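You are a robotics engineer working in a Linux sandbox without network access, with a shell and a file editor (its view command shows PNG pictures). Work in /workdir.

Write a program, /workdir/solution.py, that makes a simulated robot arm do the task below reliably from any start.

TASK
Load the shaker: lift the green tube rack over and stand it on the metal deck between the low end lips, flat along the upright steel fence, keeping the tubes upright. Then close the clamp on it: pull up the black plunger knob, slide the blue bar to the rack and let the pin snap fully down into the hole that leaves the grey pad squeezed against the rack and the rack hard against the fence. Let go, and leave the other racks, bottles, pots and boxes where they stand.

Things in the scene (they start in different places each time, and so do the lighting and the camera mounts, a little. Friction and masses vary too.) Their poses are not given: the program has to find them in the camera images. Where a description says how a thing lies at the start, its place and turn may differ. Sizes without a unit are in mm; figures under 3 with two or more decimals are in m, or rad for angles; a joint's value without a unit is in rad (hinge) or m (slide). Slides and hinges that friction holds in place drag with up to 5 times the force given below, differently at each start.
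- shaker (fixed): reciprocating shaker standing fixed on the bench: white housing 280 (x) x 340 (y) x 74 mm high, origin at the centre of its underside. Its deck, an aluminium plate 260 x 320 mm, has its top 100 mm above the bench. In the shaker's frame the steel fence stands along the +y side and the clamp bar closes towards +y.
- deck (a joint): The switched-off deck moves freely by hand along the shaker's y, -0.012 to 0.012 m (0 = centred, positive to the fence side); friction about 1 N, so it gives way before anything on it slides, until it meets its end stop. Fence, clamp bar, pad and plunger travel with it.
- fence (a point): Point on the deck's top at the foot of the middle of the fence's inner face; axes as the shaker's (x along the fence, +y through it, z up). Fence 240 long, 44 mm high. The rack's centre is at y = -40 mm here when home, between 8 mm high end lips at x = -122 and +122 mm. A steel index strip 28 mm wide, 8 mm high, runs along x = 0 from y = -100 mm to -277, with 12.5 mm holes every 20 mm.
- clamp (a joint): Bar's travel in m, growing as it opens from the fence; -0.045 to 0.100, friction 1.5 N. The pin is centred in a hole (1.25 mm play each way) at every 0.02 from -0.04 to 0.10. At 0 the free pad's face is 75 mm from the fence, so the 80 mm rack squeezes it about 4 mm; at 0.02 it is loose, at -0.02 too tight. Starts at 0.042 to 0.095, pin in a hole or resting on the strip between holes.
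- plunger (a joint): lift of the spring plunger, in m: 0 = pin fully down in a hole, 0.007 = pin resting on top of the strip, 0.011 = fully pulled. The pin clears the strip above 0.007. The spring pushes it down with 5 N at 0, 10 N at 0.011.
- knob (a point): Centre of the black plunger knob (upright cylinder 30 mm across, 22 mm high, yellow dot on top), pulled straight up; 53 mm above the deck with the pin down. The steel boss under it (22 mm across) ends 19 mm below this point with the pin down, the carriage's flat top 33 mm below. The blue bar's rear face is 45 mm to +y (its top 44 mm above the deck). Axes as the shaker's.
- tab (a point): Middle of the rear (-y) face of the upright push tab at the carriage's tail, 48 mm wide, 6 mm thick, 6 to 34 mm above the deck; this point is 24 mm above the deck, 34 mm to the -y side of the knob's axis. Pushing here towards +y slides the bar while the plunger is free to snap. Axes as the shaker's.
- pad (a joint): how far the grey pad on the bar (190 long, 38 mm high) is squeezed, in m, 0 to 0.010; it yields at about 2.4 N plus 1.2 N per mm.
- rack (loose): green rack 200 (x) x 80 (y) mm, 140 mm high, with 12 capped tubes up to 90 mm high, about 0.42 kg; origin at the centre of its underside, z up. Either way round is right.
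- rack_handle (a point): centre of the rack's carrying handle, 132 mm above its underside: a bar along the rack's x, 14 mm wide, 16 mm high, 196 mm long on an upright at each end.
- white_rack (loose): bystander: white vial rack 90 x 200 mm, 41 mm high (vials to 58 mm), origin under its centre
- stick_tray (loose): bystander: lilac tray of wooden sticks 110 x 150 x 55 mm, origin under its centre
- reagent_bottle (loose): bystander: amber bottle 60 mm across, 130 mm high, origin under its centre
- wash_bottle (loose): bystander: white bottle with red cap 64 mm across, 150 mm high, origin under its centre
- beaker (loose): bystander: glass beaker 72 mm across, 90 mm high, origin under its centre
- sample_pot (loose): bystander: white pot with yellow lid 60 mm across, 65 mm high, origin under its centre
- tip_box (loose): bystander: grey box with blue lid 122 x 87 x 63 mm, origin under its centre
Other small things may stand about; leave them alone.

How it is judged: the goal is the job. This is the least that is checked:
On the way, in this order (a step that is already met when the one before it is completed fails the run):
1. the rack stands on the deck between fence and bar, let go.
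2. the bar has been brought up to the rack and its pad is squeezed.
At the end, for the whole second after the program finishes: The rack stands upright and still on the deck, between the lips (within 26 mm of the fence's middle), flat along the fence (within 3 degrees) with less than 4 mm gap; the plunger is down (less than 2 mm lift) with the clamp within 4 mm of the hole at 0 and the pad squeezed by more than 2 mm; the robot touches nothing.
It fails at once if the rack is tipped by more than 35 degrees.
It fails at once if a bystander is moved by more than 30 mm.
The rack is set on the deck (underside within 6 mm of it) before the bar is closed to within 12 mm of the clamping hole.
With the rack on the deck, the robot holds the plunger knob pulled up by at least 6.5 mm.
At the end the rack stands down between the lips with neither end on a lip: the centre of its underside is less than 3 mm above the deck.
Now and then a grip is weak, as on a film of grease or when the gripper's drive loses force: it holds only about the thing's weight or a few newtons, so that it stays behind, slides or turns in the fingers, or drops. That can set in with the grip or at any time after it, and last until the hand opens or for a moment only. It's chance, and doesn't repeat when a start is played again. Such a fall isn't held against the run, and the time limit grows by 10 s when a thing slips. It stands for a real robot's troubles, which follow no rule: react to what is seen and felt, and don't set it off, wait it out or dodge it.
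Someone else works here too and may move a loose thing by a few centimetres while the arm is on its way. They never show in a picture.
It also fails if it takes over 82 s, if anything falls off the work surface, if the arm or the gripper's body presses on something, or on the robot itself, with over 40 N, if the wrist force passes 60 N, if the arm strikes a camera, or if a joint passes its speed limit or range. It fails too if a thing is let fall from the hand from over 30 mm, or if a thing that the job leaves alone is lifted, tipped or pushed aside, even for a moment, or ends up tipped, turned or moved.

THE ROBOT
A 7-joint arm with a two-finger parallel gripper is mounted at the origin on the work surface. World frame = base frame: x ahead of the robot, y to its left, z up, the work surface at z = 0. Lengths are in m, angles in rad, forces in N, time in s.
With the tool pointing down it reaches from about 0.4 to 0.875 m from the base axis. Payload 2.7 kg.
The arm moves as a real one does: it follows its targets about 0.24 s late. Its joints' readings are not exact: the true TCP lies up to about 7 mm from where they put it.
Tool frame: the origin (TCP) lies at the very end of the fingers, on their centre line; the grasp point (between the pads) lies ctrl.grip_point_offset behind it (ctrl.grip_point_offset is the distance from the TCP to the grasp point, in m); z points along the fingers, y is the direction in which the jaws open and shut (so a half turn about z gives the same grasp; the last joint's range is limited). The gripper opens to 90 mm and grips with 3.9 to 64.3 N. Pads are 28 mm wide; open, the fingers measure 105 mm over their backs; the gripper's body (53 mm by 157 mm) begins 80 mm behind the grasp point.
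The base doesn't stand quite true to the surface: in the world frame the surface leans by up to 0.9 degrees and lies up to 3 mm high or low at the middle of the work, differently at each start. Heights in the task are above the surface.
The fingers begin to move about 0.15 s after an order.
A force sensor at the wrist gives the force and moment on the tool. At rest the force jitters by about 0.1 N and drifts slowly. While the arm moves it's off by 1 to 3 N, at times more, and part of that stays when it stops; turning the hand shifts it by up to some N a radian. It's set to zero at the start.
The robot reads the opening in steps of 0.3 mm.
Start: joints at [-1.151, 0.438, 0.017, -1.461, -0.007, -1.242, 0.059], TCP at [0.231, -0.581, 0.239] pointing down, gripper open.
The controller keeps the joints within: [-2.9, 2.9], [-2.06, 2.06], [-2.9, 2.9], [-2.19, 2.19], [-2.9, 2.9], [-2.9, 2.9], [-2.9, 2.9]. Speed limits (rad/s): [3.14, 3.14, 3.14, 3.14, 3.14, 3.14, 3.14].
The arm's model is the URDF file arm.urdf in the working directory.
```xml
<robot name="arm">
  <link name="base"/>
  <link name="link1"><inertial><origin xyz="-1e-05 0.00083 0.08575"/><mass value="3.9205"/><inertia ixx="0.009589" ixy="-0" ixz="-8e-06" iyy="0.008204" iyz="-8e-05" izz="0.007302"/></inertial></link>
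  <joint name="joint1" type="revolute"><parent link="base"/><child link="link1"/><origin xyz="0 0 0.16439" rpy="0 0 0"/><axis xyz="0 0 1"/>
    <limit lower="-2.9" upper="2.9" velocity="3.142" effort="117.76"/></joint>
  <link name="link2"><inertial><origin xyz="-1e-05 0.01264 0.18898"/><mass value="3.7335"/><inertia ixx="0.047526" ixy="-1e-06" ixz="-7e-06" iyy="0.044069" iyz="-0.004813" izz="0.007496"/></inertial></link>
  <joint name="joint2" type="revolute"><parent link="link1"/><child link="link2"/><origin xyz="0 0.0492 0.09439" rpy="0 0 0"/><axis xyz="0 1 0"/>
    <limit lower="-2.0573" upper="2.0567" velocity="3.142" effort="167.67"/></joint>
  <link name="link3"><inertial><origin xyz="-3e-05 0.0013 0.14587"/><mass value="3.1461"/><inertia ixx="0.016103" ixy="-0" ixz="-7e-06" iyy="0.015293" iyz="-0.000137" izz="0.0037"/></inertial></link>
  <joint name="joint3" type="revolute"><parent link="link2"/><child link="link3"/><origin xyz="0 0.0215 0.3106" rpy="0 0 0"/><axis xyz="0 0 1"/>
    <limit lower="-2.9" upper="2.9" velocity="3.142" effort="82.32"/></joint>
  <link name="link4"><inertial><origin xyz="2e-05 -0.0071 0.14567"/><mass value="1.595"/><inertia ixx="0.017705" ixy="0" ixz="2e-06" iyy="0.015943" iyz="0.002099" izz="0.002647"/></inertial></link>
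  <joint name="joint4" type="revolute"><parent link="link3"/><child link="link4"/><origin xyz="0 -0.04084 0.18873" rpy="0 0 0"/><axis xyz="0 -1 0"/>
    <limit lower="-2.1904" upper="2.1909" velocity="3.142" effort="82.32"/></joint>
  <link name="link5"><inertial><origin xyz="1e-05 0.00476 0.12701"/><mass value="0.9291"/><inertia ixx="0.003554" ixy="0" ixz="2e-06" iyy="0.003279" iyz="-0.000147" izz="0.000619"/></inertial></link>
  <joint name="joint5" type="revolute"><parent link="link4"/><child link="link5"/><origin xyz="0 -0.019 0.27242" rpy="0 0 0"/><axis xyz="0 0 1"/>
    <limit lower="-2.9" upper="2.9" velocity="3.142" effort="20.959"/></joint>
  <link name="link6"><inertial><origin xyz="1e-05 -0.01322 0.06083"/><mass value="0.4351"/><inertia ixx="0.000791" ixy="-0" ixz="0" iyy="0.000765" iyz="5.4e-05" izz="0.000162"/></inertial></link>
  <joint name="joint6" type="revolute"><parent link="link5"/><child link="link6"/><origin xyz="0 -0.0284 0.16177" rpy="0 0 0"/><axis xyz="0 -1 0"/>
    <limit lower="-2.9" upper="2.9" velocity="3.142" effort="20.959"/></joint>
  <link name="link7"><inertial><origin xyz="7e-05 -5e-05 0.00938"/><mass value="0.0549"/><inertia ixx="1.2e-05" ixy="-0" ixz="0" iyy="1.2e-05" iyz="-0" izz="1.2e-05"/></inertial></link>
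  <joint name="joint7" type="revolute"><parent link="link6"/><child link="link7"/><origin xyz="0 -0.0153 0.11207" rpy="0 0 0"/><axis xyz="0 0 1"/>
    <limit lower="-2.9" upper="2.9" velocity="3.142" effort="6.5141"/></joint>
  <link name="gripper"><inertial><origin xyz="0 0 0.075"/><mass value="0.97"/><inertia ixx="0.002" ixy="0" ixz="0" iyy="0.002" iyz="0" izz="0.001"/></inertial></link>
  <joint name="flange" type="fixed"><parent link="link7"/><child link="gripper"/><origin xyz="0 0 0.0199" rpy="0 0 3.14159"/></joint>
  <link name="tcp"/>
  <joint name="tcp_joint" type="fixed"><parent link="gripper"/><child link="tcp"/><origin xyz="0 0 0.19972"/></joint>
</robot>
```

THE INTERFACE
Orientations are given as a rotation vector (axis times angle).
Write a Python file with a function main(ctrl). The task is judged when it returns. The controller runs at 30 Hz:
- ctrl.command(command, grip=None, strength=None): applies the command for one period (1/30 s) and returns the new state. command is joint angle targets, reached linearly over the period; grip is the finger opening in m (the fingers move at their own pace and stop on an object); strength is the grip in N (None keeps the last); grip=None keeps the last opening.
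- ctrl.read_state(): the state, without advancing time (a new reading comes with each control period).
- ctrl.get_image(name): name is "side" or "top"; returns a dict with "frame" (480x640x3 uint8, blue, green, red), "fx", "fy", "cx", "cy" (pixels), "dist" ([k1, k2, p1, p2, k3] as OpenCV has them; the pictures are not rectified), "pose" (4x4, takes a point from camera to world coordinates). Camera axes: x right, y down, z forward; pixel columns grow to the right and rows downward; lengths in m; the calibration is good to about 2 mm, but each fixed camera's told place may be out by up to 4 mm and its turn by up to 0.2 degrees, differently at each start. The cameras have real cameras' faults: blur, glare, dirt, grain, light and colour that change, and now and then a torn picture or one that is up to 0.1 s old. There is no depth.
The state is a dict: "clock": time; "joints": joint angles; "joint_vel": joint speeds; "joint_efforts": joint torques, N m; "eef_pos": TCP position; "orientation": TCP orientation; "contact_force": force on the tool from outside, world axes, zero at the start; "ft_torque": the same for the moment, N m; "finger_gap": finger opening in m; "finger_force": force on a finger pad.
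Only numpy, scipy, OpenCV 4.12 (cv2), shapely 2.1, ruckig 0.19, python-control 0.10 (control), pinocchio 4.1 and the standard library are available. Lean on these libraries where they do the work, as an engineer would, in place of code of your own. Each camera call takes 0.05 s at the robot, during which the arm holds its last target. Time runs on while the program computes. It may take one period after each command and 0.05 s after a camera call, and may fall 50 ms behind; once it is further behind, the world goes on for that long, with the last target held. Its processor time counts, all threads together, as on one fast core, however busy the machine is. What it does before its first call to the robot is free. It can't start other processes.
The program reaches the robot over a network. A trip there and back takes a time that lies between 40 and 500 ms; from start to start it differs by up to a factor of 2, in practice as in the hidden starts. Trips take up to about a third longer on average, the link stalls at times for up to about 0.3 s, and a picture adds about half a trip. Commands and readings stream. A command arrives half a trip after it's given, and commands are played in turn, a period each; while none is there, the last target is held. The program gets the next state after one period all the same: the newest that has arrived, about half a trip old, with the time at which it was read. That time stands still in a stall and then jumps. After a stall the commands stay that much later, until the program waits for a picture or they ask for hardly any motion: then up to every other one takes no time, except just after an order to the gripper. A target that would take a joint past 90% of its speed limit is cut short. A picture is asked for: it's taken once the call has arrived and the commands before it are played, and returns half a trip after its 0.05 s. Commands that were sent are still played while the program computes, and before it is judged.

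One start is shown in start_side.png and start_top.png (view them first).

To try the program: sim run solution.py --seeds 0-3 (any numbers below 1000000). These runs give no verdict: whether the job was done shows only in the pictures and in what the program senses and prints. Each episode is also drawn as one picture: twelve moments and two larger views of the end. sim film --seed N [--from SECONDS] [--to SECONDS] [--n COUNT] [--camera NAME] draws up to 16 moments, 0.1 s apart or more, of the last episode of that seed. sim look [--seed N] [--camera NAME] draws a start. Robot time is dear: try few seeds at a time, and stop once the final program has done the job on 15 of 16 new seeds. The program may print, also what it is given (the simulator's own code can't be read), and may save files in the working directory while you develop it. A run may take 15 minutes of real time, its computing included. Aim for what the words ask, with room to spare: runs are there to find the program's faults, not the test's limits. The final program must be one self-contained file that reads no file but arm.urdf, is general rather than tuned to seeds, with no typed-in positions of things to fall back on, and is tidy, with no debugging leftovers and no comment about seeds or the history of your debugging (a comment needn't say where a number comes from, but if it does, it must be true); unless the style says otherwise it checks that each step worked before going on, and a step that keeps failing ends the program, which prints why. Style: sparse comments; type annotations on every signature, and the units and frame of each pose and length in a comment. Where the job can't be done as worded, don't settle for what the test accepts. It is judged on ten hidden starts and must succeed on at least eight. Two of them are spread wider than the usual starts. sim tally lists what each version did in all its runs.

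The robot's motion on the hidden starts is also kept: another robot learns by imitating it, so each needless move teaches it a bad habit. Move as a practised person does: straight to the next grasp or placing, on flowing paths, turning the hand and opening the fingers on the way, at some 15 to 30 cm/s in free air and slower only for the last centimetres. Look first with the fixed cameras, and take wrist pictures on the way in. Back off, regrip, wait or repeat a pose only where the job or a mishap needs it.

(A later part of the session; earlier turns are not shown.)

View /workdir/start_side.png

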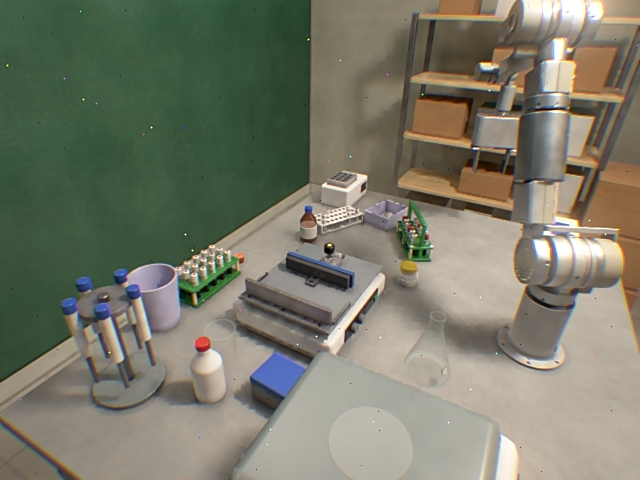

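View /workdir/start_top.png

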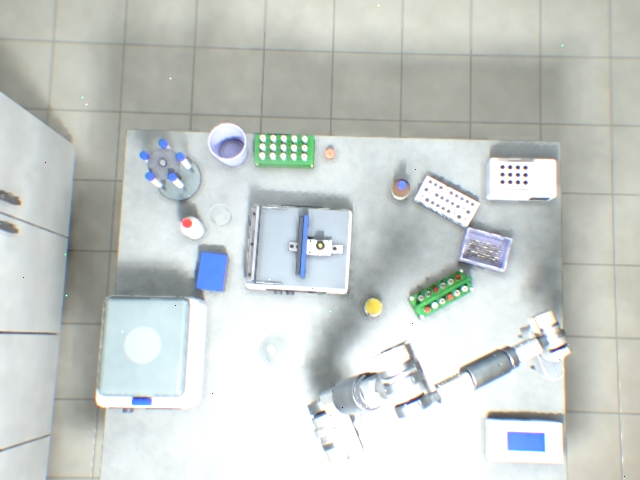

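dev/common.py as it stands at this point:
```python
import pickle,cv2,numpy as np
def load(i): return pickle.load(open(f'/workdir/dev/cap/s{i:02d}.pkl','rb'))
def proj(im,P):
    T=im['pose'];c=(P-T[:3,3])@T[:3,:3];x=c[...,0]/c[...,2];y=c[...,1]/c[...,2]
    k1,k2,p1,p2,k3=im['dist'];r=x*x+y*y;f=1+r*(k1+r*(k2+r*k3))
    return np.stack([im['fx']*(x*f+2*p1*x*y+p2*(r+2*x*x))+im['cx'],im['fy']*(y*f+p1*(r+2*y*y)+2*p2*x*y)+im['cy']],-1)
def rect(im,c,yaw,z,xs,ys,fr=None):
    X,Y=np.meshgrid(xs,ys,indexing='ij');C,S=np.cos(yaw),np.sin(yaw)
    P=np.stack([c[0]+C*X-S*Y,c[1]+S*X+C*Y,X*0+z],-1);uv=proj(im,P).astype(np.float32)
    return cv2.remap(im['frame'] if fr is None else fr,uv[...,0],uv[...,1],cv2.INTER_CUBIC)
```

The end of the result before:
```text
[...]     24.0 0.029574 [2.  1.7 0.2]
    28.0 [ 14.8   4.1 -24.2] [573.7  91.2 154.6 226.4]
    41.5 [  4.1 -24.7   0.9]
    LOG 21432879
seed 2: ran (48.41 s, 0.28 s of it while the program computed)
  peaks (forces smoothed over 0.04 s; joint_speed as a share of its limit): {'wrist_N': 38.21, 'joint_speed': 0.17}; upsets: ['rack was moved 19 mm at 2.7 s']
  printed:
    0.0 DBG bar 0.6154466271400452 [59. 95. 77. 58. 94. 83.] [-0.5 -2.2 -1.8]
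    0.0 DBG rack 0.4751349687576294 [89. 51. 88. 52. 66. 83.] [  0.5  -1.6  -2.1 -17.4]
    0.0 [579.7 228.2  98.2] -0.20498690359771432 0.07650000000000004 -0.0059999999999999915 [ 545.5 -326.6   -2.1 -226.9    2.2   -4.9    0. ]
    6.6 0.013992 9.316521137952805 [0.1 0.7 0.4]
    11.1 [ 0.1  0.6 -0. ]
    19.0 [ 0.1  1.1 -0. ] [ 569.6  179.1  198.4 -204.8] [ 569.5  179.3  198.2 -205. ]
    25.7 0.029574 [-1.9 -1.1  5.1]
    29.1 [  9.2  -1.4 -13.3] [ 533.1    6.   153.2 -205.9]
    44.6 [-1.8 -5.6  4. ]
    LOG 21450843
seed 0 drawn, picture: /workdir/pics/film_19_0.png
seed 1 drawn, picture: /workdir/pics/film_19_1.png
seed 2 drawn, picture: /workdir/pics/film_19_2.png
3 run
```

```bash
cd /workdir/dev; cat > plot.py <<'E'
import pickle,sys,numpy as np,cv2
def plot(tag,t0=0,t1=99):
    rows,ims=pickle.load(open(f'/workdir/dev/log/{tag}.pkl','rb'));rows=[r for r in rows if t0<=r[0]['clock']<=t1]
    t=np.array([r[0]['clock'] for r in rows]);g=lambda k:np.array([r[0][k] for r in rows]);T=np.array([r[1] for r in rows])
    P=[('force',g('contact_force'),-30,30),('torque',g('ft_torque'),-1,1),('gap/ff',np.c_[g('finger_gap')*1000,g('finger_force')],0,90),('err mm',(T[:,:3]-g('eef_pos'))*1000,-10,10),('pos',g('eef_pos')*[100,100,100]-[50,0,0],-30,35)]
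    W,H=1800,190;im=np.full((H*len(P),W,3),255,np.uint8);X=(t-t[0])/(t[-1]-t[0])*(W-1)
    for s in range(int(t[0])+1,int(t[-1])+1):
        x=int((s-t[0])/(t[-1]-t[0])*W);im[:,x:x+1]=230;cv2.putText(im,str(s),(x,12),0,.4,0)
    for k,(n,D,lo,hi) in enumerate(P):
        for v in np.linspace(lo,hi,7):
            y=int(k*H+(hi-v)/(hi-lo)*(H-1));im[y]=200;cv2.putText(im,'%.3g'%v,(0,y),0,.35,0) if v<hi else 0
        im[k*H]=0;cv2.putText(im,n,(40,k*H+28),0,.5,0)
        for d,c in zip(D.T,((0,0,255),(0,160,0),(255,0,0))):cv2.polylines(im,[np.c_[X,k*H+(hi-d.clip(lo,hi))/(hi-lo)*(H-1)].astype(np.int32)],False,c)
    return im
if __name__=='__main__':
    a=sys.argv;cv2.imwrite('/workdir/dev/a.png',np.vstack([plot(x,*map(float,a[2:])) for x in a[1].split(',')]))
E
python plot.py 21432879,21453711
```

View /workdir/dev/a.png

View /workdir/pics/film_19_0.png

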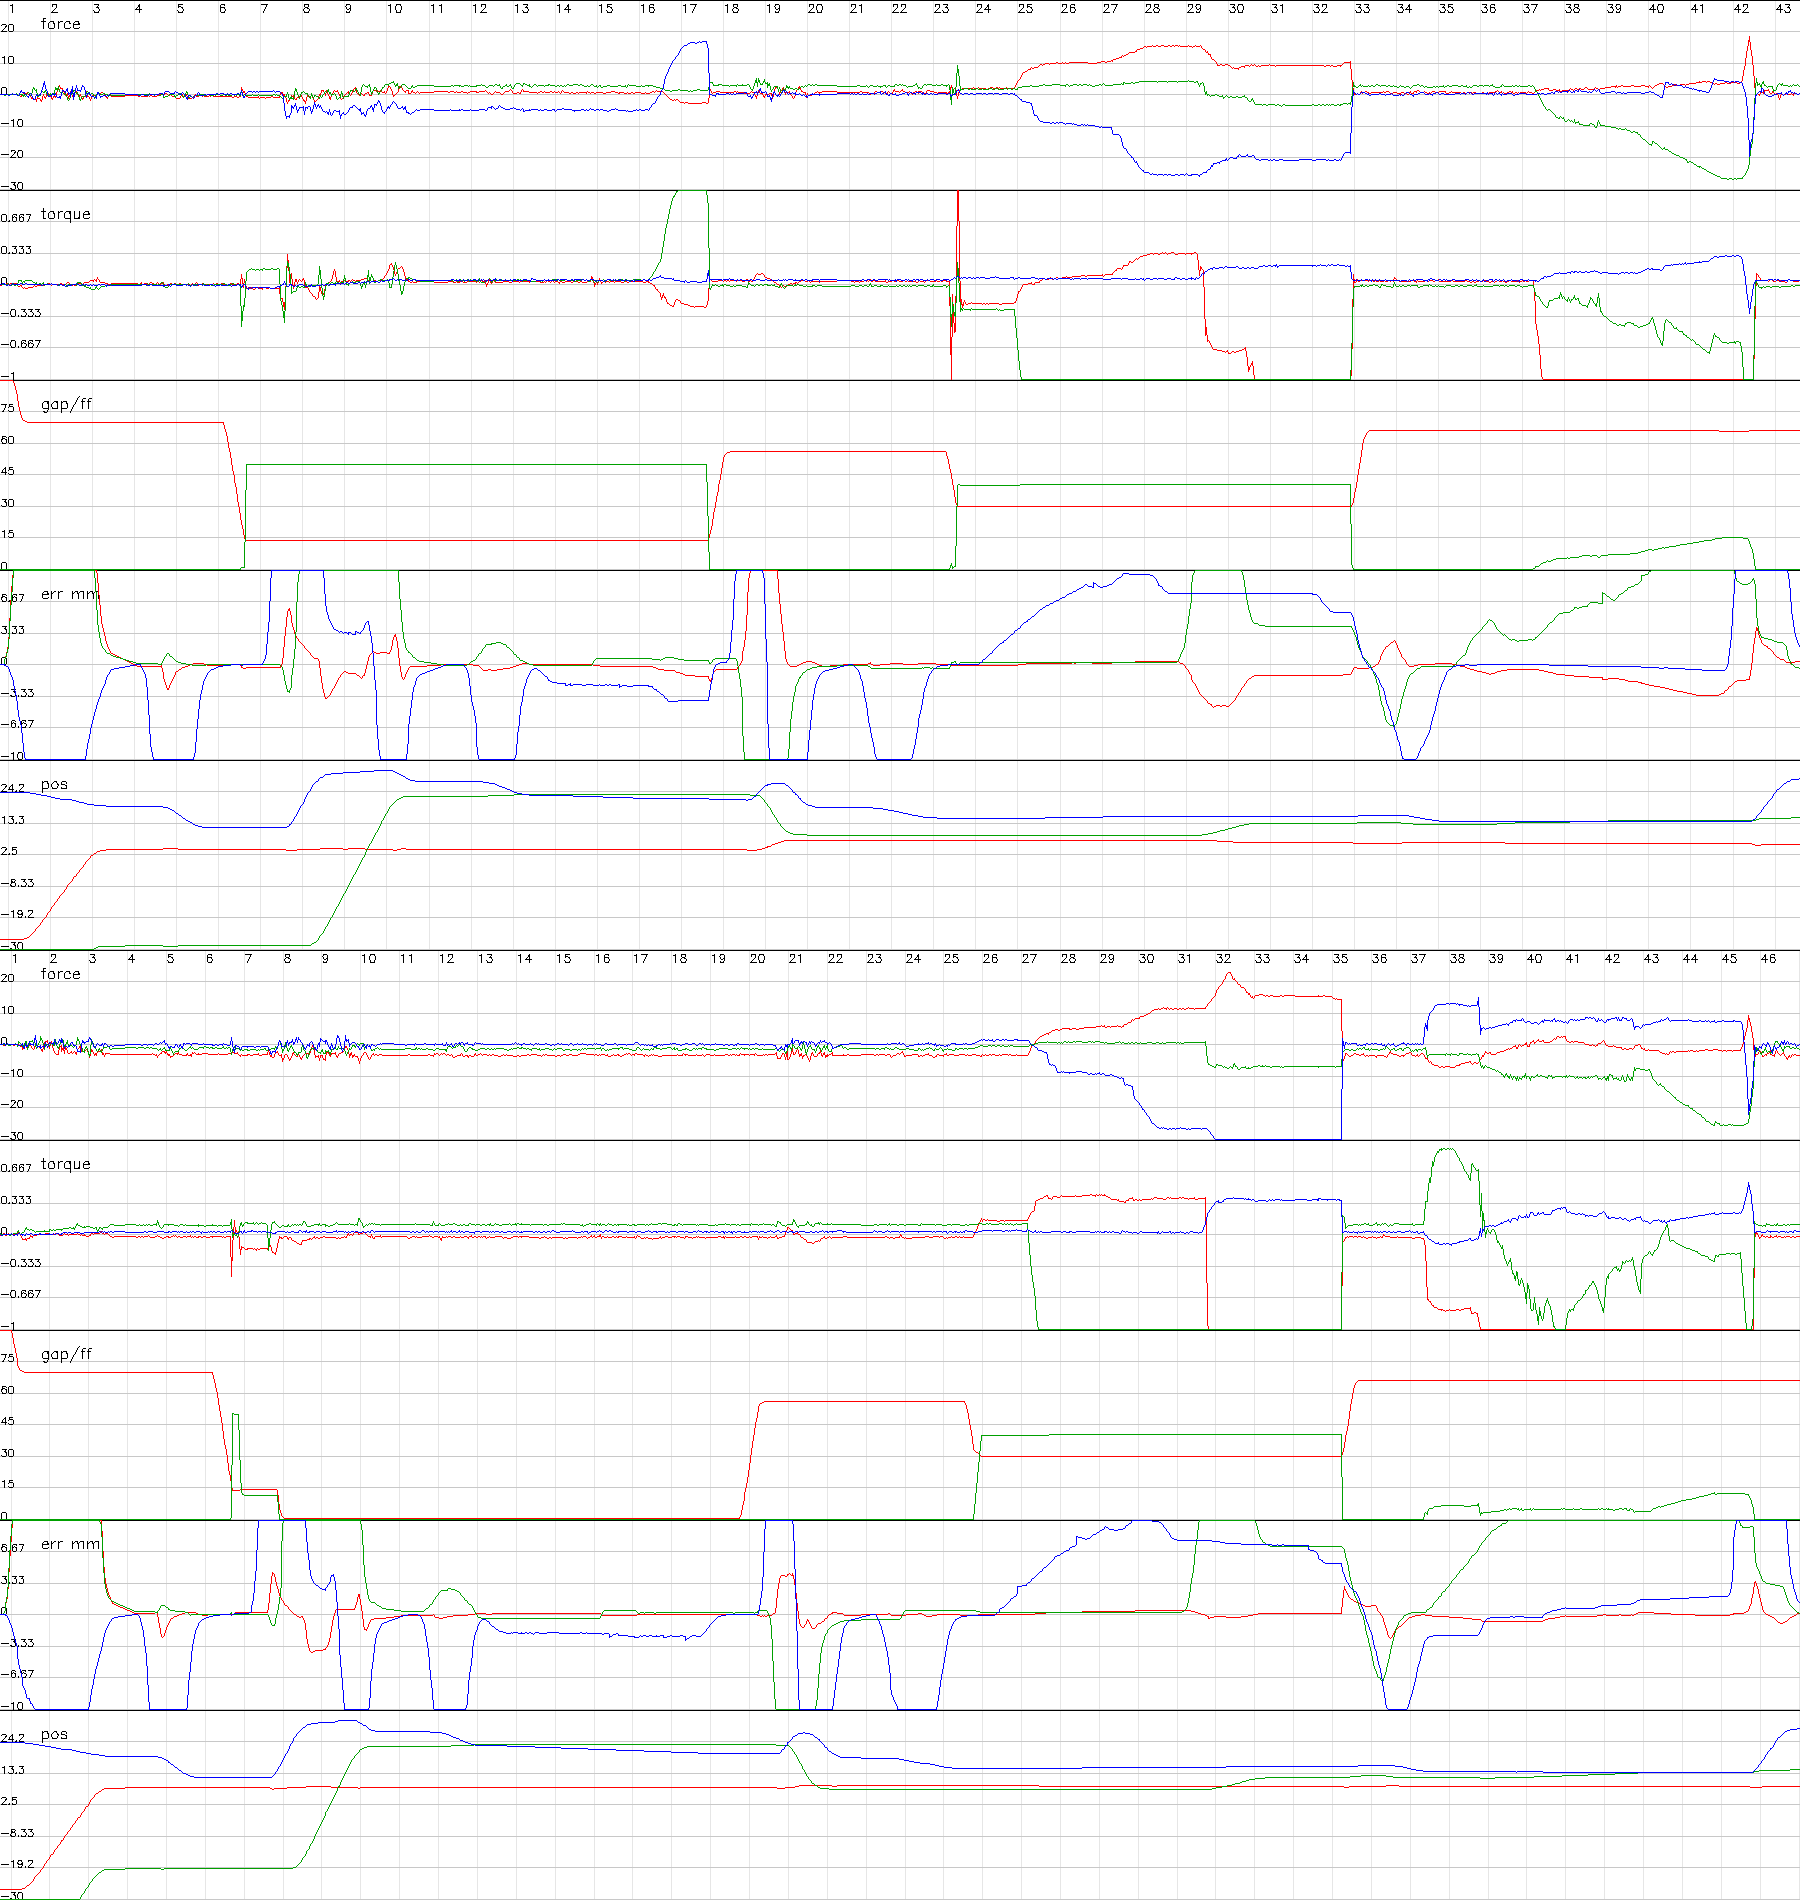

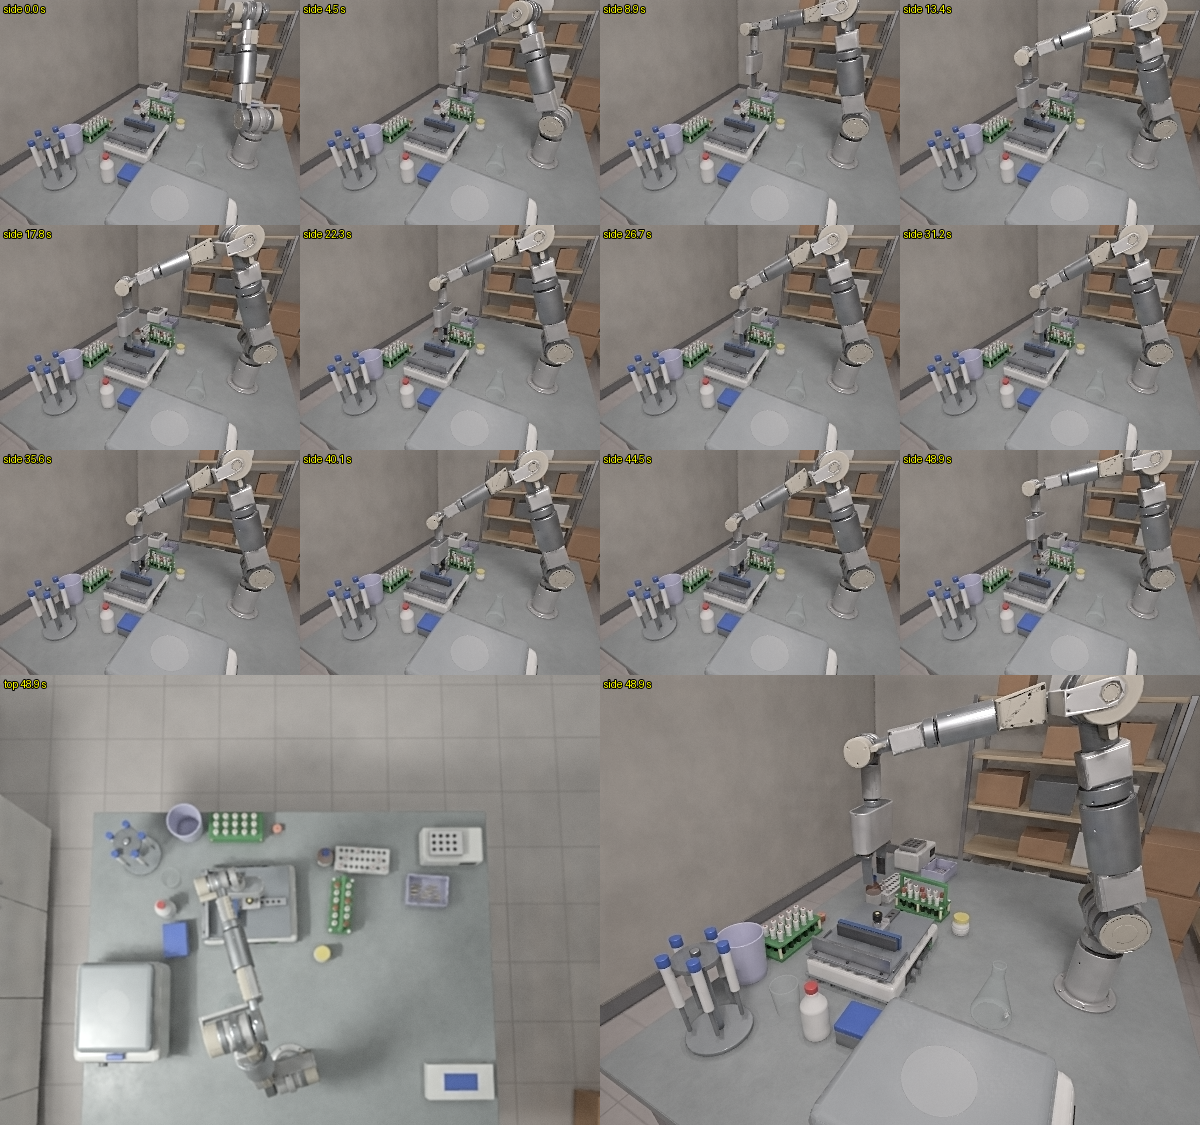

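```bash
cd /workdir/dev; cat > ims.py <<'E'
import pickle,sys,numpy as np,cv2
from common import proj
def tile(tag,z=3,r=(65,85)):
    rows,ims=pickle.load(open(f'/workdir/dev/log/{tag}.pkl','rb'));o={'top':[],'side':[]}
    for n,im,st,k in ims[2:]:
        c=proj(im,st['eef_pos']+[0,0,.02]).astype(int);f=np.pad(im['frame'],((200,200),(200,200),(0,0)))
        h=r[1] if n=='side' else r[0]
        t=cv2.resize(f[c[1]+200-h:c[1]+200+h,c[0]+200-r[0]:c[0]+200+r[0]],None,fx=z,fy=z,interpolation=cv2.INTER_CUBIC).astype(float)
        t=(t*min(2.5,240/np.percentile(t,98))).clip(0,255).astype(np.uint8);cv2.putText(t,'%.1f'%st['clock'],(3,15),0,.5,(0,255,255));o[n].append(t)
    w=max(map(len,o.values()))*2*r[0]*z
    return np.vstack([np.pad(x:=np.hstack(v),((0,0),(0,w-x.shape[1]),(0,0))) for v in o.values()])
if __name__=='__main__':
    T=[tile(t) for t in sys.argv[1].split(',')];w=max(t.shape[1] for t in T)
    cv2.imwrite('/workdir/dev/a.png',np.vstack([np.pad(t,((0,0),(0,w-t.shape[1]),(0,0))) for t in T]))
E
python ims.py 21432879,21450843
```

View /workdir/dev/a.png

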